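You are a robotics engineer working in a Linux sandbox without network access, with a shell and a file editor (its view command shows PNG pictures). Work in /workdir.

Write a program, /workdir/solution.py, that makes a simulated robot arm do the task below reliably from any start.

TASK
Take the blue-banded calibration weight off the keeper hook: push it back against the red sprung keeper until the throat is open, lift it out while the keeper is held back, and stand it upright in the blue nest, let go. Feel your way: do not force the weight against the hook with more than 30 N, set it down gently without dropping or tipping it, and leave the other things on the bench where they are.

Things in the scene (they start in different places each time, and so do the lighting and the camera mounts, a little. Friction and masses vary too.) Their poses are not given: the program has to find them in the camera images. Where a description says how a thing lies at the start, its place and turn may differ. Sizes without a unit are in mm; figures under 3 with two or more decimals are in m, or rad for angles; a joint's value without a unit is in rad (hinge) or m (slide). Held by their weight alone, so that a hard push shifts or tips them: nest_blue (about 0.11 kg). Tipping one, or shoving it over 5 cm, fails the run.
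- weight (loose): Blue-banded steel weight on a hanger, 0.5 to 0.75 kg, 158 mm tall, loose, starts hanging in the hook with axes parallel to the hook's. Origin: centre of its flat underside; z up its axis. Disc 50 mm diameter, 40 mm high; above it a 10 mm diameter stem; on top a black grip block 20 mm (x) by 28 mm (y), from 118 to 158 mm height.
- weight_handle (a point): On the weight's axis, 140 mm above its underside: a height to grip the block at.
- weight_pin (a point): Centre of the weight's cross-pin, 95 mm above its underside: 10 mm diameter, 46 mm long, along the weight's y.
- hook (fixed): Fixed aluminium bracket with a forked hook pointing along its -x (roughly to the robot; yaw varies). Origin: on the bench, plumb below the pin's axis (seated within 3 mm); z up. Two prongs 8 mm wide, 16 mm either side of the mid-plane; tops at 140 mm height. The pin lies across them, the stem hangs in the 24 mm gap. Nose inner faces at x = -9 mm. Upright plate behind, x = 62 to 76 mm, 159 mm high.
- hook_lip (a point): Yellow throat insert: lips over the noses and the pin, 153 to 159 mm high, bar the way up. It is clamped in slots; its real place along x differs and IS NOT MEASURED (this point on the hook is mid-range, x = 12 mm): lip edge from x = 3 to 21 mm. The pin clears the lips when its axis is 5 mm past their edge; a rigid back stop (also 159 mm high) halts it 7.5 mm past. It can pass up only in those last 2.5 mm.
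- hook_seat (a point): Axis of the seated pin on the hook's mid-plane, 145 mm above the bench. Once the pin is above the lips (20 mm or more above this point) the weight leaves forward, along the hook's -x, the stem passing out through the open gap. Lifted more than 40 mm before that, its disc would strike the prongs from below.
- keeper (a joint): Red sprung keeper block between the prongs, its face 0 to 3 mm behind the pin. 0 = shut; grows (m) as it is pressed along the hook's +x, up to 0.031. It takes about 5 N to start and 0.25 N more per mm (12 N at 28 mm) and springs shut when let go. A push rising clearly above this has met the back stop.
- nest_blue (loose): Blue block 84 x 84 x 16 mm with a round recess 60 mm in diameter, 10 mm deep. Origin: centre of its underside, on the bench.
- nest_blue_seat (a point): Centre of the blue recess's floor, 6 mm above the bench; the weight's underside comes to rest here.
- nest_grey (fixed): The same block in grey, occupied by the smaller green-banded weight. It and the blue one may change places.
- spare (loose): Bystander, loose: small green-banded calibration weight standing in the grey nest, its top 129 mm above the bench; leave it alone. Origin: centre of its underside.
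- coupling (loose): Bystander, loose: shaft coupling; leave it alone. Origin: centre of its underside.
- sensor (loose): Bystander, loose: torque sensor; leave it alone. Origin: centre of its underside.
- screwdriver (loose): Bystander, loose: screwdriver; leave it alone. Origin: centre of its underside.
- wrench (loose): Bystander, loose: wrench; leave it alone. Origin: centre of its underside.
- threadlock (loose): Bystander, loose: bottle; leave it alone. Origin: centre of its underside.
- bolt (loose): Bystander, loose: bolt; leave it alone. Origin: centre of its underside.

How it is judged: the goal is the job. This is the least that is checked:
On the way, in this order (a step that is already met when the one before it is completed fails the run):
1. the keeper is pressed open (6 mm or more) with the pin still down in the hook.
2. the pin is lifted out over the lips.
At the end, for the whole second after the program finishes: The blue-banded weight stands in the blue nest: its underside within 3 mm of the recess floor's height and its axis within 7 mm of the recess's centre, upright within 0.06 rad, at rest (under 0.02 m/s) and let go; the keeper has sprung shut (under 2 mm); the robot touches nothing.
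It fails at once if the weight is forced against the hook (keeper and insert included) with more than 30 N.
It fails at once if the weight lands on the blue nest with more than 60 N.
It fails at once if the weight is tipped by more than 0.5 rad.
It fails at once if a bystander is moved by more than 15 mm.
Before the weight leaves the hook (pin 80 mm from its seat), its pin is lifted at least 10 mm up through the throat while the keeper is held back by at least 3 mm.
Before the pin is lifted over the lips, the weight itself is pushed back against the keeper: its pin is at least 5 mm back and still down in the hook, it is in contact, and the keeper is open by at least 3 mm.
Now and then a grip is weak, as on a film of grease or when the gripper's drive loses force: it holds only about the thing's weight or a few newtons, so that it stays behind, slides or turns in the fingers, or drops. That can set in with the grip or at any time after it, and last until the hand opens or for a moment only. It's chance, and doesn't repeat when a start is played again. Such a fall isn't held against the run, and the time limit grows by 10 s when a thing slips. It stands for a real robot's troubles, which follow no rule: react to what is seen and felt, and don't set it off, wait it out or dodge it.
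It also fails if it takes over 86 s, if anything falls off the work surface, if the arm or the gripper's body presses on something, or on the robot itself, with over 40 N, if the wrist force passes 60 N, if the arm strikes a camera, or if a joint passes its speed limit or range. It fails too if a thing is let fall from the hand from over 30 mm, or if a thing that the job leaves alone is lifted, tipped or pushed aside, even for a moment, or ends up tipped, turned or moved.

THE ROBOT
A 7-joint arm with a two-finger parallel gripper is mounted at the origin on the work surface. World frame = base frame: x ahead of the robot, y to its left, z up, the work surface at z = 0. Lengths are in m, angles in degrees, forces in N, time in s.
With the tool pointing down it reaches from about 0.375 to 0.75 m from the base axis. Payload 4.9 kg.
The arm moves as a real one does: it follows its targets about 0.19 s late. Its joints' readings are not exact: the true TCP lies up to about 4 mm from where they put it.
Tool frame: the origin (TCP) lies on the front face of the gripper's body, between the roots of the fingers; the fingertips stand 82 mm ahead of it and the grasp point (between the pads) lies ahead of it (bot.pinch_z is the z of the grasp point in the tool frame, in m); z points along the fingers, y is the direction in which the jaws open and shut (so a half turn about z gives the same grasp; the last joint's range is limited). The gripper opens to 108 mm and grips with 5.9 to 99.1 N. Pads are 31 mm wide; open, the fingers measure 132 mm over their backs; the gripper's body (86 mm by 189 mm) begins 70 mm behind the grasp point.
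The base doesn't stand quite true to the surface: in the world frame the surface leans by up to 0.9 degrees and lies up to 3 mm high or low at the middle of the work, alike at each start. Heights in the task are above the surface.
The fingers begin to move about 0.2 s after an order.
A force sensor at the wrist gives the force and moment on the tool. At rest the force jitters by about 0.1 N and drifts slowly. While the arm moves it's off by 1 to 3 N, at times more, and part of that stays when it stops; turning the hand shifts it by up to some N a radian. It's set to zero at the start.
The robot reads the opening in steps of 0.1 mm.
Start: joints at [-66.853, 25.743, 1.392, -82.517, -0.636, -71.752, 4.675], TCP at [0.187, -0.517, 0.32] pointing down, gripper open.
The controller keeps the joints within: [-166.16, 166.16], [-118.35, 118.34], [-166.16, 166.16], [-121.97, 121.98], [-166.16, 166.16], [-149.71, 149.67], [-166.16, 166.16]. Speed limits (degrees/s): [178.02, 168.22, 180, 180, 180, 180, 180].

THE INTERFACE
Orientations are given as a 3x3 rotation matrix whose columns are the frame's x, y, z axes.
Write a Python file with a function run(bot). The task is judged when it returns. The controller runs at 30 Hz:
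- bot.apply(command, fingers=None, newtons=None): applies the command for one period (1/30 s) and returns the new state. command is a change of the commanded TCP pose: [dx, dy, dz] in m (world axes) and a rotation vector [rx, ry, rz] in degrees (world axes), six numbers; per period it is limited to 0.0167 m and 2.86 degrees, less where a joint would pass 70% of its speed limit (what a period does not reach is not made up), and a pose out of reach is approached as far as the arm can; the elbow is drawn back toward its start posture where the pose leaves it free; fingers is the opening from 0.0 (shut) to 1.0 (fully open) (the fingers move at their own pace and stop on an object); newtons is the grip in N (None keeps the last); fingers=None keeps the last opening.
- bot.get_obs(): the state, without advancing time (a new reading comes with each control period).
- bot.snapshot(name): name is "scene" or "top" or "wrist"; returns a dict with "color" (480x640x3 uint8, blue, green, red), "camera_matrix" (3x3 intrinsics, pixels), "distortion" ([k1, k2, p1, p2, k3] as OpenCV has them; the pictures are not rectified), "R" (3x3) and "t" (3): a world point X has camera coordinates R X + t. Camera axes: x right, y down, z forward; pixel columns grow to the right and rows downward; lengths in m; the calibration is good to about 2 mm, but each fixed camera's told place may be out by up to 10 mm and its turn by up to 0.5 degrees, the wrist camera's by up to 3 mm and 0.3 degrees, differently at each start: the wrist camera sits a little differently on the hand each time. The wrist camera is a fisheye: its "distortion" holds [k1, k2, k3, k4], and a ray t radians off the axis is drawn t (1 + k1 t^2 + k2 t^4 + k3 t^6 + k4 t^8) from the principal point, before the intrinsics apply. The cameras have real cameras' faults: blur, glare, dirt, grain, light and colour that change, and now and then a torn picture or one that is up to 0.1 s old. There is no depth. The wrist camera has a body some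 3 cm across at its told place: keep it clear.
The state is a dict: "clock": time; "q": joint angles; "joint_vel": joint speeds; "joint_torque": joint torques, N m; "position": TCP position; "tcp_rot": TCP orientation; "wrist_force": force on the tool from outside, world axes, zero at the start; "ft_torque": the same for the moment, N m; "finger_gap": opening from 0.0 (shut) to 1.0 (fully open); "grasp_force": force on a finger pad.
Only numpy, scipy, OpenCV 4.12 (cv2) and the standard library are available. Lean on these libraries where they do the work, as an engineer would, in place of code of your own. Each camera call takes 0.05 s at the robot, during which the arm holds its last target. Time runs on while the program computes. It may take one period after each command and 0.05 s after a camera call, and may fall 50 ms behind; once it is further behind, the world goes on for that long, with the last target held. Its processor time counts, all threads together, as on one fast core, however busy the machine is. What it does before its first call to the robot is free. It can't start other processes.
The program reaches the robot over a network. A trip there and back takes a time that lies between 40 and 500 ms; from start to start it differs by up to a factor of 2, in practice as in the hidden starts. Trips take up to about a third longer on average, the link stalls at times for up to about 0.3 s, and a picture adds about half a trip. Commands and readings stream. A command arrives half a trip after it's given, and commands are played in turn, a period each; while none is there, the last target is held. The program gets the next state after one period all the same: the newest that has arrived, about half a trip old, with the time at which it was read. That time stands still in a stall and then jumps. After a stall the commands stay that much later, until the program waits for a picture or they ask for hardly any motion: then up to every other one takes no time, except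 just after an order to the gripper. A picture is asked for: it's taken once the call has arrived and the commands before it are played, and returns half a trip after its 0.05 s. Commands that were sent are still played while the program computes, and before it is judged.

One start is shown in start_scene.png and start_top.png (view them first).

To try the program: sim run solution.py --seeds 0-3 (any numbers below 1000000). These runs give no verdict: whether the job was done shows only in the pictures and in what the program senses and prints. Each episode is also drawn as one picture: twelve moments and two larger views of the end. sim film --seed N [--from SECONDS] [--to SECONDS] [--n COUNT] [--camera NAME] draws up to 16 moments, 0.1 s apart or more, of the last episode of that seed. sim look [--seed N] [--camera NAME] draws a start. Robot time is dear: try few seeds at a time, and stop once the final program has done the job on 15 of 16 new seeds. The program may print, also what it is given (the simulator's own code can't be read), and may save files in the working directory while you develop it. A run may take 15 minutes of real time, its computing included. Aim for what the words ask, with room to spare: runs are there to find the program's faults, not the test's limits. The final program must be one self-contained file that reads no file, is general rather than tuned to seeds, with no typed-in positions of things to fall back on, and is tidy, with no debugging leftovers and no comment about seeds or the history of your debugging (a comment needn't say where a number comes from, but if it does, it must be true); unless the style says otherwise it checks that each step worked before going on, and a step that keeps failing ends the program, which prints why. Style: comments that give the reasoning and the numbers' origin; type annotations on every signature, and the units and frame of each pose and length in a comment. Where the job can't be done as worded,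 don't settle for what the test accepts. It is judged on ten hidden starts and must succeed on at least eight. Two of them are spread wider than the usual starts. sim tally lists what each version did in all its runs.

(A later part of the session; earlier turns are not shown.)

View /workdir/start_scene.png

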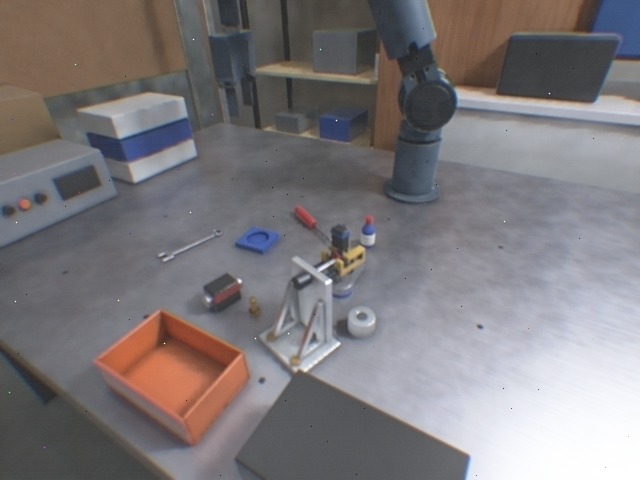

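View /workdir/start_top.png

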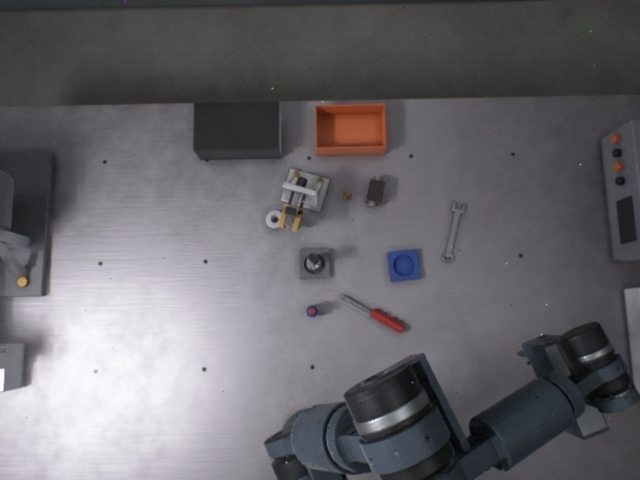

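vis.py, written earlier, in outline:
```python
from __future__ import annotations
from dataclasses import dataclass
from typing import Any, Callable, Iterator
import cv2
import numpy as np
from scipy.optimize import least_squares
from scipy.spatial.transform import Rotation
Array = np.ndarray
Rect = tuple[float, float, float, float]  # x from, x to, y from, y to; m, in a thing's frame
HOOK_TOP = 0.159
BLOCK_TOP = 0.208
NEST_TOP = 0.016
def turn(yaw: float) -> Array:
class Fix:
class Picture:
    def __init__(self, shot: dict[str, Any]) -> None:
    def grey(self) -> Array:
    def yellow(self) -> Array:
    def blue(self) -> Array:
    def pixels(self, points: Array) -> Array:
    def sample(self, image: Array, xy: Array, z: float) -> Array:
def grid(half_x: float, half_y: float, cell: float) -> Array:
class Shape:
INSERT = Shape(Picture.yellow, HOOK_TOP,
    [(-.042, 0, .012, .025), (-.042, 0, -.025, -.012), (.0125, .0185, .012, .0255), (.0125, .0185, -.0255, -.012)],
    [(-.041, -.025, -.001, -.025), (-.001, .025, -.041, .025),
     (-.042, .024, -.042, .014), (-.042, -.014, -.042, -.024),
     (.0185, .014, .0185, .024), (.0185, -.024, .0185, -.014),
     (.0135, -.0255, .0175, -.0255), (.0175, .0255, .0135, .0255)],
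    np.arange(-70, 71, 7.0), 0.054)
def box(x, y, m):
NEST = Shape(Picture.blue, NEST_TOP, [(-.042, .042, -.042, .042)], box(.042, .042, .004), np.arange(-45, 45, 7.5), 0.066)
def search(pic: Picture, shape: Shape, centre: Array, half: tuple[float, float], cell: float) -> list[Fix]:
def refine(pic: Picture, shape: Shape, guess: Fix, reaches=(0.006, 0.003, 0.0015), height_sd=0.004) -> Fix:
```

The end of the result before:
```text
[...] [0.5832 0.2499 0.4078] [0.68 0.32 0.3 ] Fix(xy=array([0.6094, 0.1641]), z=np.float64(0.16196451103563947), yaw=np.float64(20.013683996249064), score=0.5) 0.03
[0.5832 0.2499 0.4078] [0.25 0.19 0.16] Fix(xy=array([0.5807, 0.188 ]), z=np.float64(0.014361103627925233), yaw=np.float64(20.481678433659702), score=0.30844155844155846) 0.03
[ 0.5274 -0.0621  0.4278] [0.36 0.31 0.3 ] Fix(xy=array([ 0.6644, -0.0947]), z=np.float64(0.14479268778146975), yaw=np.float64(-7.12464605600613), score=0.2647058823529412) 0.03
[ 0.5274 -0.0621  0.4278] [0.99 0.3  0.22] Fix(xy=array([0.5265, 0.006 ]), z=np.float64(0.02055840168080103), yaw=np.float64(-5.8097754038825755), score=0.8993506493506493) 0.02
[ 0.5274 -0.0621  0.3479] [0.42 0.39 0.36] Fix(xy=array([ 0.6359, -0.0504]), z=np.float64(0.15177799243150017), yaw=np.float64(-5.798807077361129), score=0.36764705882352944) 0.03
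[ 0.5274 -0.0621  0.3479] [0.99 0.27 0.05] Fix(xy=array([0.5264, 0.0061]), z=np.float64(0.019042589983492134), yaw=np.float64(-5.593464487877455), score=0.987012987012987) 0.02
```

```bash
cd /workdir; cat > main0.py <<'E'

def dark(p): return -np.log(p.bgr.max(axis=2)+0.1)
BLOCK = Shape(dark, BLOCK_TOP, [(-.01,.01,-.014,.014)], box(.01,.014,.002), np.array([0.]), .02)

def down(yaw):
    c,s=np.cos(np.radians(yaw)),np.sin(np.radians(yaw))
    return np.array([[c,s,0],[s,-c,0],[0,0,-1.]])
class Arm:
    def __init__(s,bot):
        s.bot=bot;s.o=bot.get_obs();s.p=s.o['position'].copy();s.R=s.o['tcp_rot'].copy()
    def step(s,dp=np.zeros(3),rv=np.zeros(3),**k):
        s.o=s.bot.apply(np.r_[dp,rv],**k);s.p=s.p+dp;s.R=Rotation.from_rotvec(rv,degrees=True).as_matrix()@s.R
    def wait(s,t,**k):
        for _ in range(round(t*30)):s.step(**k)
    def move(s,p,yaw=None,v=.35,w=75,tmin=.5,settle=.6):
        dp=p-s.p;rv=np.zeros(3) if yaw is None else Rotation.from_matrix(down(yaw)@s.R.T).as_rotvec(degrees=True)
        n=int(30*max(tmin,1.57*np.linalg.norm(dp)/v,1.57*np.linalg.norm(rv)/w))
        for k in np.diff(.5-.5*np.cos(np.linspace(0,np.pi,n+1))):s.step(dp*k,rv*k)
        s.wait(settle)
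def run(bot):
    a=Arm(bot)
    top=Picture(bot.snapshot('top'))
    h=search(top,INSERT,np.array([.55,0]),(.25,.5),.003)[0];n=search(top,NEST,np.array([.55,0]),(.25,.5),.004)[0]
    cam=a.R.T@(Picture(bot.snapshot('wrist')).eye-a.p)
    def look(xy,z,yaw,shape):
        a.move(np.r_[xy-(down(yaw)@cam)[:2],z],yaw)
        p=Picture(bot.snapshot('wrist'));f=refine(p,shape,search(p,shape,p.eye[:2],(.08,.08),.002)[0]);print(a.o['clock'],f);return p,f
    y0=h.yaw
    _,n=look(n.xy,.32,y0,NEST);n0=n
    _,h1=look(h.xy+turn(h.yaw)@[-.012,0],.32,y0,INSERT)
    y1=h1.yaw-90
    p,h2=look(h1.xy+turn(h1.yaw)@[-.012,0],.32,y1,INSERT)
    c=np.linalg.solve(down(y0)[:2,:2]-down(y1)[:2,:2],h1.xy-h2.xy);print('c',c)
    b=refine(p,BLOCK,Fix(h2.xy+turn(h2.yaw)@[-.012,0],h2.z+.049,h2.yaw,0),(.014,.006,.002),.001);print(b,(b.xy-h2.xy)@turn(h2.yaw))
    corr=down(y1)[:2,:2]@c;yaw=(h1.yaw+h2.yaw)/2;ex=np.r_[turn(yaw)[:,0],0];ez=np.array([0,0,1.])
    a.step(fingers=.5,newtons=90)
    g=np.r_[b.xy-corr,(h1.z+h2.z)/2+.027+.0703]
    a.move(g+ez*.05,yaw-90,settle=0);a.move(g,v=.1);bot.snapshot('wrist')
    a.step(fingers=0);a.wait(1.5);bot.snapshot('wrist');print(a.o)
    F0=a.o['wrist_force']
    a.move(a.p+ez*.0015);bot.snapshot('wrist')
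    trav=((h2.xy-b.xy)@ex[:2])+.0075;print('trav',trav)
    a.move(a.p+ex*(trav-.005),v=.02)
    for i in range(200):
        a.step(ex*.0015/30)
        if -(a.o['wrist_force']-F0)@ex>5+250*trav+7:break
    print('stop',(a.p-g)@ex,(a.o['position']-g)@ex);a.wait(.8);bot.snapshot('wrist')
    a.move(a.p-ex*.0015)
    for i in range(90):
        a.step(ez*.00033)
        if a.o['wrist_force'][2]<-22:print('blocked');return
    a.wait(.5);bot.snapshot('wrist')
    a.move(a.p-ex*.09,v=.1);bot.snapshot('wrist')
    a.move(a.p+ez*.09,v=.2,settle=0)
    t=n.xy-down(y0)[:2,:2]@c
    a.move(np.r_[t,a.p[2]],v=.25,settle=0)
    zs=n.z-.010+.136+.0703
    a.move(np.r_[t,zs+.02],v=.2);bot.snapshot('wrist');F1=a.o['wrist_force']
    for i in range(200):
        a.step(-ez*.005/30)
        if (a.o['wrist_force']-F1)[2]>4:break
    a.wait(.5);print('down',a.o['position'][2]-zs,a.o['wrist_force']);bot.snapshot('wrist')
    a.step(fingers=.5);a.wait(1);a.move(a.p+ez*.06);bot.snapshot('wrist')
E
cat > rec.py <<'E'


_run = run
class _Rec:
    def __init__(s, bot):
        s.b=bot;s.pinch_z=bot.pinch_z;s.log=[];s.shots=[];s.cmd=np.array(bot.get_obs()['position'])
    def get_obs(s): return s.b.get_obs()
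    def apply(s,c,fingers=None,newtons=None):
        o=s.b.apply(c,fingers,newtons);s.cmd=s.cmd+np.asarray(c)[:3];s.log.append(dict(o,cmd=s.cmd,fingers=fingers));return o
    def snapshot(s,n):
        r=s.b.snapshot(n);s.shots.append(dict(r,name=n,obs=s.b.get_obs()));return r
def run(bot):
    import pickle,time,os
    np.set_printoptions(precision=4,suppress=True)
    r=_Rec(bot)
    try:_run(r)
    finally:
        fn='d/r%d.pkl'%(time.time()*1000%1e9);pickle.dump((r.shots,r.log),open(fn,'wb'));print(fn)
E
cat > show.py <<'E'
import sys,pickle,cv2,numpy as np
S,L=pickle.load(open(sys.argv[1],'rb'))
I=[]
for s in S:
    i=s['color'].copy();cv2.putText(i,'%.1f'%s['obs']['clock'],(5,20),0,.7,(0,255,255),2);I.append(i)
if len(sys.argv)>2:I=I[int(sys.argv[2]):]
I=I[:12]
while len(I)%3:I.append(I[0]*0)
cv2.imwrite('m.png',np.vstack([np.hstack(I[k:k+3]) for k in range(0,len(I),3)]))
E
cat > tr.py <<'E'
import sys,pickle,numpy as np
np.set_printoptions(precision=2,suppress=True,linewidth=200,floatmode='fixed')
S,L=pickle.load(open(sys.argv[1],'rb'));a,b,k=map(float,sys.argv[2:5])
L=[l for l in L if a<=l['clock']<=b];p0=L[0]['cmd'];R=L[0]['tcp_rot']@np.diag([1,-1,-1])
for l in L[::int(k)]:print('%.2f'%l['clock'],(l['cmd']-p0)@R*1e3,(l['position']-p0)@R*1e3,l['wrist_force']@R,l['ft_torque']@R,'%.1f %.1f'%(l['finger_gap']*108,l['grasp_force']))
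E
cat vis.py main0.py rec.py > dev.py; sim run dev.py --seeds 1
```

```text
seed 1: ran (44.05 s, 0.05 s of it while the program computed)
  peaks (forces smoothed over 0.04 s; joint_speed as a share of its limit): {'wrist_N': 31.24, 'joint_speed': 0.41}
  printed:
    3.7083 Fix(xy=array([0.5214, 0.0057]), z=np.float64(0.020181082633832184), yaw=np.float64(-5.591600867578232), score=0.961038961038961)
    5.2917 Fix(xy=array([0.6099, 0.1601]), z=np.float64(0.15823270981408669), yaw=np.float64(20.621259513871326), score=0.8161764705882353)
    8.0667 Fix(xy=array([0.6144, 0.1618]), z=np.float64(0.15966794098537168), yaw=np.float64(20.601657443251515), score=0.8529411764705882)
    c [-0.0023 -0.0024]
    Fix(xy=array([0.6014, 0.1562]), z=np.float64(0.1988870347270164), yaw=np.float64(20.861880656168985), score=1.0) [-0.0142 -0.0007]
    {'clock': 12.075, 'q': array([ 16.6392,  36.565 ,   2.3885, -74.6634,  -1.5891, -68.8004,
            88.5233]), 'joint_vel': array([-0.5039, -0.1571,  0.5804, -0.268 , -0.4114,  0.0318,  0.2533]), 'joint_torque': array([ -2.5664, -52.9613,  -1.3354,  12.9375,  -1.5324,   0.4598,
             0.1258]), 'position': array([0.6   , 0.153 , 0.2567]), 'tcp_rot': array([[ 0.352 , -0.936 ,  0.0004],
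           [-0.936 , -0.352 , -0.001 ],
           [ 0.001 , -0.    , -1.    ]]), 'wrist_force': array([0.1444, 0.088 , 0.0007]), 'ft_torque': array([-0.0109,  0.0073,  0.0094]), 'grasp_force': 89.99025464057922, 'finger_gap': 0.1834077380952381}
    trav 0.02169105067021977
    stop 0.026691050670222802 0.023376125711667903
    down -0.004584439243082716 [-6.0068  2.7525 27.9955]
    d/r213275513.pkl
seed 1 drawn, picture: /workdir/pics/film_3_1.png
1 run
```

```bash
cd /workdir; python3 show.py d/r213275513.pkl 2; python3 tr.py d/r213275513.pkl 10.4 45 6
```

View /workdir/m.png

```text
10.57 [0.00 0.00 0.00] [ 0.12 -0.02  0.30] [-0.09  0.22 -0.13] [ 0.00 -0.00 -0.00] 53.9 0.0
10.78 [0.00 0.00 0.00] [ 0.16 -0.03  0.45] [ 0.04  0.25 -0.09] [-0.02  0.01  0.00] 53.9 0.0
10.93 [0.00 0.00 0.00] [ 0.12 -0.03  0.44] [0.06 0.11 0.08] [0.01 0.01 0.01] 49.5 0.0
11.17 [0.00 0.00 0.00] [ 0.13 -0.03  0.48] [0.21 0.97 0.10] [-0.09  0.02 -0.01] 20.0 5.9
11.38 [0.00 0.00 0.00] [ 0.14 -0.03  0.48] [0.04 0.48 0.15] [-0.01  0.01  0.01] 19.8 90.0
11.57 [0.00 0.00 0.00] [ 0.14 -0.03  0.48] [ 0.02  0.17 -0.20] [-0.01  0.00  0.01] 19.8 90.0
11.78 [0.00 0.00 0.00] [ 0.13 -0.03  0.48] [-0.08  0.37  0.09] [-0.01  0.00 -0.00] 19.8 90.0
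11.93 [0.00 0.00 0.00] [ 0.13 -0.03  0.48] [0.05 0.25 0.06] [ 0.00 -0.01  0.01] 19.8 90.0
12.46 [ 0.00 -0.00  0.14] [ 0.14 -0.03  0.48] [0.03 0.09 0.09] [-0.01 -0.00  0.02] 19.8 90.0
12.66 [ 0.00 -0.00  0.98] [ 0.13 -0.02  0.48] [-0.03 -0.02 -0.37] [-0.02  0.00  0.01] 19.8 90.0
12.86 [ 0.00 -0.00  1.50] [ 0.13 -0.02  0.56] [ 0.27  0.11 -4.45] [-0.02 -0.09  0.00] 19.8 90.0
13.03 [ 0.00 -0.00  1.50] [-0.06 -0.32  0.81] [-0.20 -0.00 -6.17] [-0.03  0.01  0.00] 19.8 90.0
13.26 [ 0.00 -0.00  1.50] [ 0.07 -0.38  1.51] [-0.21  0.19 -6.34] [-0.03 -0.01  0.00] 19.8 90.0
13.46 [ 0.00 -0.00  1.50] [ 0.11 -0.15  1.82] [-0.03  0.33 -6.19] [ 0.01 -0.01 -0.02] 19.8 90.0
13.95 [0.00 0.96 1.50] [0.15 0.08 2.08] [-0.12  0.17 -6.30] [-0.01  0.02 -0.00] 19.8 90.0
14.13 [0.00 3.60 1.50] [0.13 0.07 2.06] [-0.26  0.07 -6.51] [-0.04  0.00  0.01] 19.8 90.0
14.34 [0.00 7.34 1.50] [0.14 1.67 2.89] [-0.29 -0.15 -5.96] [-0.00 -0.02 -0.00] 19.8 90.0
14.51 [ 0.00 11.30  1.50] [0.23 2.83 2.04] [-0.74 -5.57 -5.38] [-1.43  0.04  0.03] 19.8 90.0
14.74 [ 0.00 14.59  1.50] [0.27 7.10 1.79] [-0.08 -6.38 -4.23] [-1.60  0.04  0.00] 19.8 90.0
14.94 [ 0.00 16.45  1.50] [ 0.29 10.65  1.70] [-0.37 -7.40 -4.53] [-1.81  0.03  0.01] 19.8 90.0
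15.15 [ 0.00 16.69  1.50] [ 0.31 13.48  1.60] [ 0.06 -7.94 -4.17] [-1.98  0.04  0.03] 19.8 90.0
15.34 [ 0.00 16.69  1.50] [ 0.32 14.70  1.56] [-0.21 -7.80 -4.45] [-2.03  0.06  0.01] 19.8 90.0
15.53 [ 0.00 16.69  1.50] [ 0.32 14.89  1.57] [-0.28 -7.96 -4.62] [-2.05  0.05  0.01] 19.8 90.0
15.74 [ 0.00 16.84  1.50] [ 0.32 14.97  1.55] [-0.39 -8.02 -4.22] [-2.05  0.07  0.03] 19.8 90.0
15.92 [ 0.00 17.14  1.50] [ 0.32 15.04  1.53] [-0.46 -7.89 -4.00] [-2.03  0.06  0.01] 19.8 90.0
16.13 [ 0.00 17.44  1.50] [ 0.32 15.13  1.53] [-0.36 -8.33 -5.03] [-2.08  0.04  0.05] 19.8 90.0
16.32 [ 0.00 17.74  1.50] [ 0.32 15.40  1.53] [-0.28 -8.07 -4.79] [-2.07  0.04  0.01] 19.8 90.0
16.55 [ 0.00 18.04  1.50] [ 0.32 15.73  1.53] [-0.50 -8.48 -4.93] [-2.09  0.06  0.01] 19.8 90.0
16.73 [ 0.00 18.34  1.50] [ 0.32 15.96  1.53] [-0.48 -8.48 -4.67] [-2.12  0.06  0.03] 19.8 90.0
16.94 [ 0.00 18.64  1.50] [ 0.32 16.29  1.53] [-0.32 -8.48 -4.44] [-2.15  0.05 -0.00] 19.8 90.0
17.11 [ 0.00 18.94  1.50] [ 0.32 16.52  1.53] [-0.31 -8.63 -4.48] [-2.14  0.06  0.02] 19.8 90.0
17.34 [ 0.00 19.24  1.50] [ 0.32 16.85  1.53] [-0.29 -8.69 -4.87] [-2.19  0.07  0.02] 19.8 90.0
17.52 [ 0.00 19.54  1.50] [ 0.33 17.10  1.53] [-0.29 -8.46 -4.55] [-2.18  0.05  0.03] 19.8 90.0
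17.72 [ 0.00 19.84  1.50] [ 0.33 17.37  1.53] [-0.49 -8.50 -4.60] [-2.20  0.06  0.02] 19.8 90.0
17.93 [ 0.00 20.14  1.51] [ 0.33 17.69  1.53] [-0.77 -8.57 -4.41] [-2.22  0.06 -0.00] 19.8 90.0
18.15 [ 0.00 20.44  1.51] [ 0.33 18.00  1.53] [-0.47 -8.74 -4.45] [-2.23  0.07  0.02] 19.8 90.0
18.32 [ 0.00 20.74  1.51] [ 0.33 18.23  1.52] [-0.41 -8.85 -4.16] [-2.26  0.04  0.00] 19.8 90.0
18.55 [ 0.00 21.04  1.51] [ 0.34 18.56  1.53] [-0.49 -9.01 -4.17] [-2.28  0.08  0.03] 19.8 90.0
18.73 [ 0.00 21.34  1.51] [ 0.33 18.81  1.52] [-0.07 -9.00 -4.17] [-2.29  0.06 -0.01] 19.8 90.0
18.93 [ 0.00 21.64  1.51] [ 0.33 19.09  1.52] [-0.24 -9.11 -3.97] [-2.30  0.06  0.01] 19.8 90.0
19.14 [ 0.00 21.94  1.51] [ 0.33 19.39  1.53] [-0.04 -9.08 -4.10] [-2.33  0.08  0.02] 19.8 90.0
19.34 [ 0.00 22.24  1.51] [ 0.34 19.67  1.52] [-0.29 -9.20 -4.24] [-2.34  0.07  0.01] 19.8 90.0
19.53 [ 0.00 22.54  1.51] [ 0.34 19.94  1.53] [-0.01 -9.10 -4.08] [-2.35  0.07  0.01] 19.8 90.0
19.74 [ 0.00 22.84  1.51] [ 0.33 20.25  1.52] [-0.11 -9.53 -3.86] [-2.37  0.09  0.01] 19.8 90.0
19.94 [ 0.00 23.14  1.51] [ 0.33 20.53  1.52] [-0.23 -9.44 -4.08] [-2.38  0.06  0.03] 19.8 90.0
20.15 [ 0.00 23.44  1.51] [ 0.34 20.82  1.52] [-0.23 -9.70 -4.07] [-2.41  0.07  0.03] 19.8 90.0
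20.34 [ 0.00 23.74  1.51] [ 0.34 21.10  1.52] [-0.35 -9.50 -3.99] [-2.43  0.09  0.03] 19.8 90.0
20.54 [ 0.00 24.04  1.51] [ 0.34 21.39  1.52] [-0.35 -9.54 -3.87] [-2.44  0.10  0.01] 19.8 90.0
20.75 [ 0.00 24.34  1.51] [ 0.34 21.68  1.52] [-0.11 -9.76 -3.92] [-2.46  0.10  0.03] 19.8 90.0
20.93 [ 0.00 24.64  1.51] [ 0.34 21.93  1.52] [-0.07 -9.78 -3.87] [-2.48  0.09  0.01] 19.8 90.0
21.14 [ 0.00 24.94  1.51] [ 0.34 22.23  1.52] [-0.13 -9.90 -3.77] [-2.48  0.09  0.00] 19.8 90.0
21.34 [ 0.00 25.24  1.51] [ 0.34 22.51  1.52] [-0.35 -9.95 -3.85] [-2.52  0.11  0.04] 19.8 90.0
21.55 [ 0.00 25.54  1.51] [ 0.34 22.83  1.52] [-0.53 -9.88 -3.49] [-2.55  0.10  0.02] 19.8 90.0
21.75 [ 0.00 25.84  1.51] [ 0.35 23.09  1.52] [ -0.37 -10.21  -3.27] [-2.62  0.09  0.01] 19.8 90.0
21.95 [ 0.00 26.14  1.51] [ 0.36 23.19  1.48] [ -0.39 -10.82  -3.34] [-2.78  0.11  0.02] 19.8 90.0
22.13 [ 0.00 26.44  1.51] [ 0.36 23.29  1.44] [ -0.56 -11.43  -3.40] [-2.96  0.12 -0.00] 19.8 90.0
22.34 [ 0.00 26.69  1.51] [ 0.37 23.39  1.38] [ -0.51 -12.26  -2.94] [-3.16  0.12  0.02] 19.8 90.0
22.52 [ 0.00 26.69  1.51] [ 0.38 23.48  1.35] [ -0.47 -13.13  -2.57] [-3.31  0.15  0.01] 19.8 90.1
22.75 [ 0.00 26.69  1.51] [ 0.39 23.54  1.32] [ -0.63 -13.38  -2.64] [-3.40  0.17  0.03] 19.8 90.1
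22.94 [ 0.00 26.69  1.51] [ 0.39 23.55  1.32] [ -0.77 -13.23  -2.71] [-3.41  0.15  0.04] 19.8 90.1
23.41 [ 0.00 26.67  1.51] [ 0.39 23.55  1.31] [ -0.61 -13.52  -2.42] [-3.43  0.15  0.02] 19.8 90.1
23.58 [ 0.00 26.02  1.51] [ 0.39 23.55  1.31] [ -0.85 -13.55  -2.50] [-3.43  0.15  0.03] 19.8 90.1
23.80 [ 0.00 25.26  1.51] [ 0.39 23.55  1.31] [ -0.74 -13.45  -2.38] [-3.42  0.15  0.02] 19.8 90.1
24.00 [ 0.00 25.19  1.51] [ 0.35 23.40  0.80] [ -0.09 -10.57  -3.29] [-2.75 -0.11  0.01] 19.8 90.0
24.22 [ 0.00 25.19  1.51] [ 0.32 23.23  0.79] [ 0.58 -9.93 -4.08] [-2.55 -0.23  0.00] 19.8 90.0
24.42 [ 0.00 25.19  1.51] [ 0.32 23.18  0.79] [ 0.81 -9.88 -4.00] [-2.52 -0.26  0.00] 19.8 90.0
24.61 [ 0.00 25.19  2.83] [ 0.31 23.17  0.79] [ 1.02 -9.80 -3.81] [-2.52 -0.28  0.02] 19.8 90.0
24.80 [ 0.00 25.19  4.81] [ 0.33 23.16  0.82] [ 0.40 -9.88 -6.51] [-2.54 -0.18 -0.01] 19.8 90.0
25.02 [ 0.01 25.19  6.79] [ 0.37 22.55  1.46] [-0.05 -9.66 -9.21] [-2.50  0.06  0.03] 19.8 90.0
25.22 [ 0.01 25.19  8.77] [ 0.44 22.59  3.48] [-0.29 -9.40 -8.99] [-2.51 -0.00  0.02] 19.8 90.0
25.41 [ 0.01 25.19 10.75] [ 0.42 22.59  5.37] [-0.03 -9.57 -9.17] [-2.49 -0.01  0.03] 19.8 90.0
25.62 [ 0.01 25.19 12.73] [ 0.39 22.60  7.43] [-0.18 -9.43 -9.23] [-2.52 -0.02  0.03] 19.8 90.0
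25.82 [ 0.01 25.19 14.71] [ 0.36 22.60  9.41] [-0.33 -9.69 -9.11] [-2.54 -0.02  0.02] 19.8 90.0
26.00 [ 0.02 25.19 16.69] [ 0.32 22.61 11.12] [-0.15 -9.58 -8.94] [-2.53  0.00  0.04] 19.8 90.0
26.21 [ 0.02 25.19 18.67] [ 0.32 22.64 13.18] [-0.18 -9.14 -8.69] [-2.53  0.02  0.00] 19.8 90.0
26.42 [ 0.02 25.19 20.65] [ 0.31 22.58 15.16] [-0.03 -9.84 -9.32] [-2.56 -0.01  0.02] 19.8 90.1
26.60 [ 0.02 25.19 22.63] [ 0.31 22.59 16.97] [-0.26 -9.53 -9.32] [-2.60 -0.00  0.06] 19.8 90.1
26.80 [ 0.02 25.18 24.61] [ 0.31 22.59 18.95] [ 0.08 -9.96 -8.83] [-2.62  0.01 -0.00] 19.8 90.1
27.01 [ 0.03 25.18 26.59] [ 0.32 22.60 21.00] [-0.26 -9.53 -8.99] [-2.63  0.01  0.02] 19.8 90.1
27.20 [ 0.03 25.18 28.57] [ 0.32 22.58 22.22] [ 0.03 -9.52 -9.09] [-2.65  0.01  0.02] 19.8 90.1
27.42 [ 0.03 25.18 30.55] [ 0.32 22.59 24.16] [-0.13 -9.48 -9.09] [-2.63 -0.02  0.04] 19.8 90.1
27.60 [ 0.03 25.18 31.21] [ 0.33 22.59 25.97] [-0.09 -9.36 -9.14] [-2.68 -0.02  0.02] 19.8 90.1
27.82 [ 0.03 25.18 31.21] [ 0.33 22.60 28.11] [-0.20 -9.67 -8.66] [-2.69  0.00  0.03] 19.8 90.1
28.27 [ 0.03 25.06 31.21] [ 0.33 22.60 29.20] [-0.18 -9.39 -8.94] [-2.69 -0.01  0.03] 19.8 90.1
28.46 [ 0.03 19.15 31.20] [ 0.33 22.60 29.20] [-0.13 -9.35 -9.17] [-2.70  0.02  0.04] 19.8 90.1
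28.67 [ 0.03  5.53 31.20] [ 0.28 21.64 29.60] [ 0.12 -8.89 -7.84] [-2.54 -0.05  0.02] 19.8 90.1
28.85 [  0.03 -13.11  31.20] [ 0.41 15.35 29.61] [-1.05 -7.00 -8.07] [-2.05  0.33  0.00] 19.8 90.1
29.04 [  0.03 -33.08  31.19] [ 0.56  2.84 30.11] [-0.54 -3.60 -7.47] [-1.11  0.12  0.00] 19.8 90.0
29.25 [  0.03 -50.42  31.19] [  0.69 -14.85  31.22] [-0.71 -0.30 -6.92] [-0.01  0.00  0.00] 19.8 90.0
29.46 [  0.03 -61.71  31.18] [  0.70 -35.01  31.47] [-0.17  0.29 -6.14] [-0.05 -0.00  0.00] 19.8 90.0
29.66 [  0.03 -64.82  31.18] [  0.50 -51.65  31.67] [ 0.03  0.59 -6.76] [-0.08  0.00  0.00] 19.8 90.0
29.82 [  0.03 -64.82  31.18] [  0.26 -60.49  31.88] [-0.06 -0.22 -6.31] [-0.08 -0.01  0.01] 19.8 90.0
30.05 [  0.03 -64.82  31.18] [  0.15 -64.16  31.62] [-0.11 -0.09 -6.06] [-0.02 -0.01 -0.00] 19.8 90.0
30.54 [  0.03 -64.82  31.69] [  0.17 -64.81  31.61] [-0.20  0.29 -6.20] [-0.01  0.00 -0.01] 19.8 90.0
30.74 [  0.05 -64.82  53.68] [  0.15 -64.83  31.66] [-0.38  0.12 -6.40] [-0.00  0.01 -0.00] 19.8 90.0
30.94 [  0.09 -64.83  92.62] [  0.18 -65.47  39.52] [ 0.77  0.24 -8.76] [-0.01 -0.05  0.02] 19.8 90.0
31.12 [  0.11 -64.84 119.18] [ -0.35 -64.78  65.27] [-0.17  0.84 -7.80] [0.01 0.01 0.01] 19.8 90.0
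31.33 [  8.32 -69.08 121.17] [ -0.29 -64.38 103.56] [-0.43 -0.09 -5.39] [-0.00  0.01  0.01] 19.8 90.0
31.53 [ 45.02 -88.04 121.14] [  0.98 -65.24 119.25] [-1.13  0.85 -5.97] [ 0.07  0.13 -0.01] 19.8 90.0
31.73 [  89.00 -110.77  121.09] [ 17.95 -74.14 120.82] [-1.31 -0.34 -5.26] [ 0.07  0.26 -0.00] 19.8 90.0
31.94 [ 112.34 -122.83  121.06] [ 61.57 -96.22 121.69] [-0.92 -0.29 -6.78] [-0.01 -0.02  0.01] 19.8 90.0
32.10 [ 112.86 -123.09  113.23] [  92.97 -112.52  121.94] [ 0.51 -0.41 -6.91] [-0.10 -0.22 -0.00] 19.8 90.0
32.34 [ 112.83 -123.09   85.82] [ 111.60 -122.17  120.09] [ 0.11 -0.16 -5.46] [-0.04 -0.06 -0.01] 19.8 90.0
32.53 [ 112.79 -123.08   47.22] [ 112.39 -122.64  105.89] [ 0.17 -0.05 -5.89] [-0.01 -0.02 -0.00] 19.8 90.0
32.74 [ 112.76 -123.07    9.69] [ 112.76 -122.75   73.06] [ 0.53 -0.10 -5.24] [-0.04 -0.00 -0.01] 19.8 90.0
32.92 [ 112.74 -123.06  -14.86] [ 112.65 -122.86   38.63] [-0.35  0.41 -5.74] [-0.02  0.01  0.01] 19.8 90.0
33.14 [ 112.73 -123.06  -19.91] [ 112.53 -123.11    2.47] [-0.51 -0.28 -6.91] [-0.01 -0.01 -0.01] 19.8 90.0
33.34 [ 112.73 -123.06  -19.91] [ 112.59 -123.29  -15.71] [ 0.01 -0.14 -7.05] [-0.01  0.00  0.01] 19.8 90.0
33.53 [ 112.73 -123.06  -19.91] [ 112.76 -122.90  -18.41] [-0.48 -0.24 -6.47] [-0.00 -0.01 -0.02] 19.8 90.0
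34.02 [ 112.73 -123.06  -20.24] [ 112.80 -123.09  -19.34] [-0.16 -0.04 -6.51] [-0.03  0.00 -0.00] 19.8 90.0
34.24 [ 112.73 -123.06  -21.24] [ 112.78 -123.07  -19.48] [-0.09 -0.11 -5.98] [-0.03 -0.00 -0.00] 19.8 90.0
34.43 [ 112.73 -123.06  -22.24] [ 112.82 -123.09  -20.19] [ 0.07  0.04 -6.30] [0.00 0.00 0.00] 19.8 90.0
34.64 [ 112.73 -123.06  -23.24] [ 112.84 -123.10  -21.19] [-0.06  0.15 -5.94] [-0.01  0.01  0.00] 19.8 90.0
34.82 [ 112.73 -123.06  -24.24] [ 112.85 -123.09  -22.03] [ 0.09  0.03 -6.32] [-0.00 -0.01 -0.02] 19.8 90.0
35.02 [ 112.73 -123.06  -25.24] [ 112.86 -123.09  -23.06] [ 0.23 -0.17 -6.09] [-0.00  0.01  0.01] 19.8 90.0
35.23 [ 112.72 -123.06  -26.24] [ 112.86 -123.10  -24.10] [-0.24 -0.03 -6.17] [-0.00  0.01  0.00] 19.8 90.0
35.40 [ 112.72 -123.06  -27.24] [ 112.86 -123.09  -24.93] [-0.28  0.08 -6.24] [-0.01 -0.02  0.00] 19.8 90.0
35.64 [ 112.72 -123.06  -28.24] [ 112.86 -123.09  -26.14] [ 0.00  0.08 -6.10] [-0.01  0.01  0.01] 19.8 90.0
35.83 [ 112.72 -123.06  -29.24] [ 112.86 -123.09  -27.10] [-0.50  0.04 -6.20] [-0.01  0.01  0.00] 19.8 90.0
36.02 [ 112.72 -123.06  -30.24] [ 112.85 -123.09  -28.06] [-0.18 -0.14 -6.22] [-0.00  0.00  0.00] 19.8 90.0
36.23 [ 112.72 -123.06  -31.24] [ 112.86 -123.09  -29.04] [-0.10  0.07 -6.14] [-0.01  0.00  0.01] 19.8 90.0
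36.42 [ 112.72 -123.06  -32.24] [ 112.85 -123.09  -29.93] [ 0.26  0.11 -6.30] [-0.01 -0.00 -0.00] 19.8 90.0
36.62 [ 112.72 -123.06  -33.24] [ 112.85 -123.09  -30.93] [-0.10 -0.10 -6.32] [-0.01  0.01  0.01] 19.8 90.0
36.83 [ 112.72 -123.06  -34.24] [ 112.86 -123.09  -31.97] [ 0.01 -0.12 -6.48] [-0.00 -0.01  0.02] 19.8 90.0
37.02 [ 112.72 -123.06  -35.24] [ 112.86 -123.09  -32.93] [ 0.19  0.04 -5.95] [-0.02 -0.02  0.00] 19.8 90.0
37.23 [ 112.72 -123.06  -36.24] [ 112.87 -123.10  -34.01] [-0.11 -0.13 -6.09] [ 0.00  0.01 -0.01] 19.8 90.0
37.43 [ 112.71 -123.06  -37.24] [ 112.88 -123.09  -35.01] [-0.19  0.14 -6.06] [-0.01 -0.02  0.00] 19.8 90.0
37.64 [ 112.71 -123.06  -38.24] [ 112.88 -123.10  -36.05] [-0.04  0.43 -6.29] [-0.01  0.01  0.00] 19.8 90.0
37.81 [ 112.71 -123.06  -39.24] [ 112.89 -123.10  -36.88] [-0.17  0.29 -6.05] [-0.00  0.00 -0.00] 19.8 90.0
38.04 [ 112.71 -123.06  -40.24] [ 112.90 -123.10  -38.05] [-0.33 -0.13 -6.29] [-0.01 -0.00  0.01] 19.8 90.0
38.23 [ 112.71 -123.06  -41.24] [ 112.91 -123.10  -39.00] [-0.04  0.57 -6.44] [-0.01  0.01  0.01] 19.8 90.0
38.41 [ 112.71 -123.06  -42.24] [ 112.92 -123.10  -39.88] [ 0.00  0.39 -6.19] [-0.01 -0.00  0.00] 19.8 90.0
38.62 [ 112.71 -123.06  -43.24] [ 112.89 -123.09  -40.97] [-0.00  0.35 -6.33] [-0.01  0.01  0.00] 19.8 90.0
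38.84 [ 112.71 -123.06  -44.24] [ 112.84 -123.08  -42.06] [ 0.06  0.05 -6.18] [-0.01  0.01  0.02] 19.8 90.0
38.92 [ 112.71 -123.05  -45.24] [ 112.84 -123.08  -42.44] [-0.18  0.05 -6.31] [ 0.00 -0.01  0.01] 19.8 90.0
39.22 [ 112.71 -123.05  -46.24] [ 112.81 -123.08  -43.79] [-0.46 -0.01 -6.02] [0.01 0.01 0.01] 19.8 90.0
39.44 [ 112.70 -123.05  -47.24] [ 112.81 -123.03  -44.12] [-0.28  0.15 -6.13] [-0.01 -0.01  0.01] 19.8 90.0
39.60 [ 112.70 -123.05  -47.74] [ 112.89 -122.94  -44.42] [-0.11 -0.70  1.69] [-0.33  0.15  0.03] 19.8 90.0
39.82 [ 112.70 -123.05  -47.74] [ 113.03 -122.85  -44.46] [-2.95 -2.88 17.06] [-0.97  0.87  0.04] 19.8 90.0
40.02 [ 112.70 -123.05  -47.74] [ 113.12 -122.81  -44.49] [-4.66 -4.66 28.00] [-1.48  1.43  0.02] 19.8 90.1
40.48 [ 112.70 -123.05  -47.74] [ 113.13 -122.80  -44.50] [-5.12 -5.21 30.64] [-1.69  1.51  0.03] 19.8 90.1
40.67 [ 112.70 -123.05  -47.74] [ 113.28 -122.26  -45.32] [0.09 0.56 0.60] [ 0.09 -0.00  0.01] 23.4 0.0
40.88 [ 112.70 -123.05  -47.74] [ 113.11 -122.87  -47.23] [-0.24 -0.01  0.32] [-0.00 -0.03  0.01] 49.2 0.0
41.05 [ 112.70 -123.05  -47.74] [ 113.07 -122.92  -47.27] [-0.24  0.14  0.16] [-0.00 -0.01  0.02] 53.8 0.0
41.28 [ 112.70 -123.05  -47.74] [ 112.99 -123.07  -47.30] [-0.07  0.40  0.33] [ 0.00 -0.01 -0.01] 53.9 0.0
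41.45 [ 112.72 -123.06  -32.74] [ 112.90 -123.08  -47.31] [-0.01  0.10  0.37] [-0.00 -0.03 -0.01] 53.9 0.0
41.67 [ 112.75 -123.07    2.33] [ 112.59 -123.98  -46.67] [-0.66 -0.24 -0.75] [-0.05  0.00  0.02] 53.9 0.0
41.88 [ 112.76 -123.07   12.26] [ 112.45 -123.69  -31.04] [ 0.86 -0.02 -0.45] [-0.02 -0.01  0.00] 53.9 0.0
42.09 [ 112.76 -123.07   12.26] [ 112.46 -122.54    2.11] [ 0.12 -0.76  1.45] [ 0.01  0.00 -0.01] 53.9 0.0
42.28 [ 112.76 -123.07   12.26] [ 112.61 -123.01   11.29] [0.24 0.26 0.59] [-0.00 -0.00  0.01] 53.9 0.0
```

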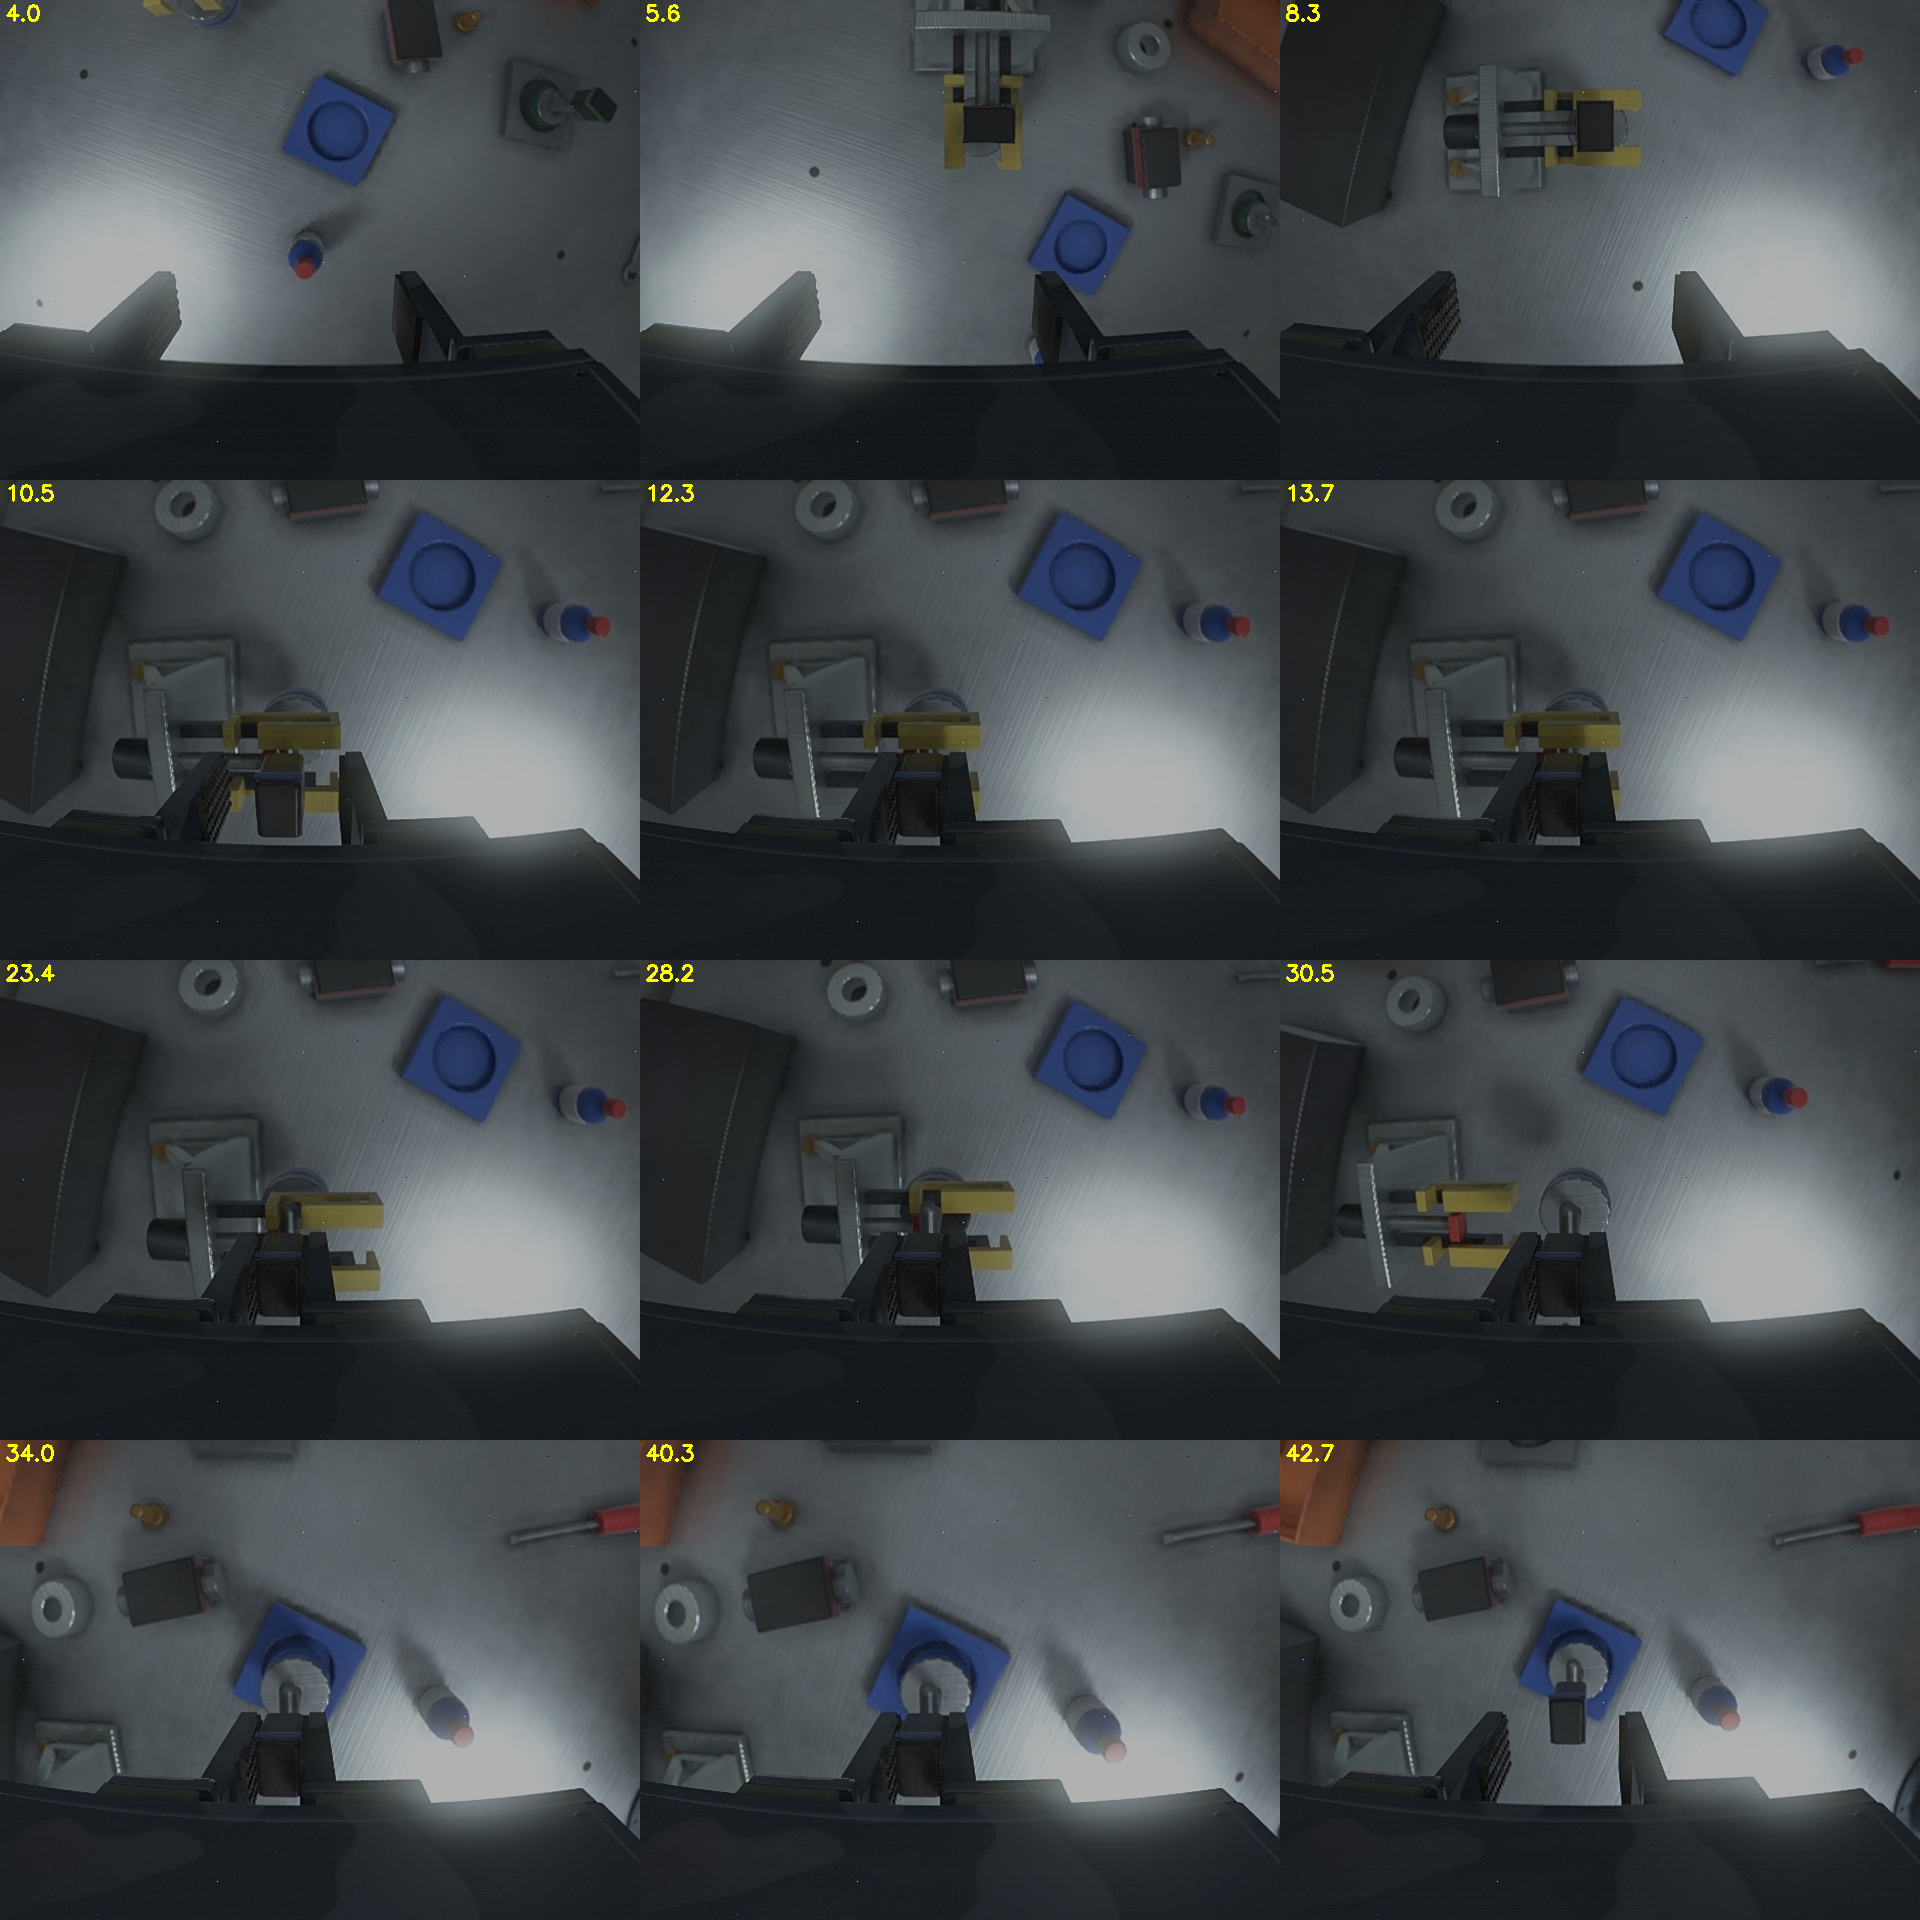

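```bash
cd /workdir; cat > strip.py <<'E'
import sys
from vis import *
import pickle
rows=[]
for fn in sys.argv[1:]:
  S,L=pickle.load(open(fn,'rb'));T=[]
  for s in S:
    o=s['obs']
    if s['name']!='wrist' or o['finger_gap']>.3:continue
    p=Picture(s);y,z=np.meshgrid(np.arange(-.02,.02,.00025),np.arange(.02,.14,.00025))
    X=np.dstack([0*y+.014,y,z])@o['tcp_rot'].T+o['position']
    I=cv2.remap(p.bgr,p.pixels(X),None,1);I=np.clip(I/np.median(I[100:200,50:110])*70,0,255).astype('u1');I[::40,:8]=255;T.append(I)
  T=(T+[T[0]*0]*12)[:12];rows.append(np.hstack(T))
cv2.imwrite('m.png',np.vstack(rows))
E
python3 strip.py d/r213275513.pkl
```

View /workdir/m.png

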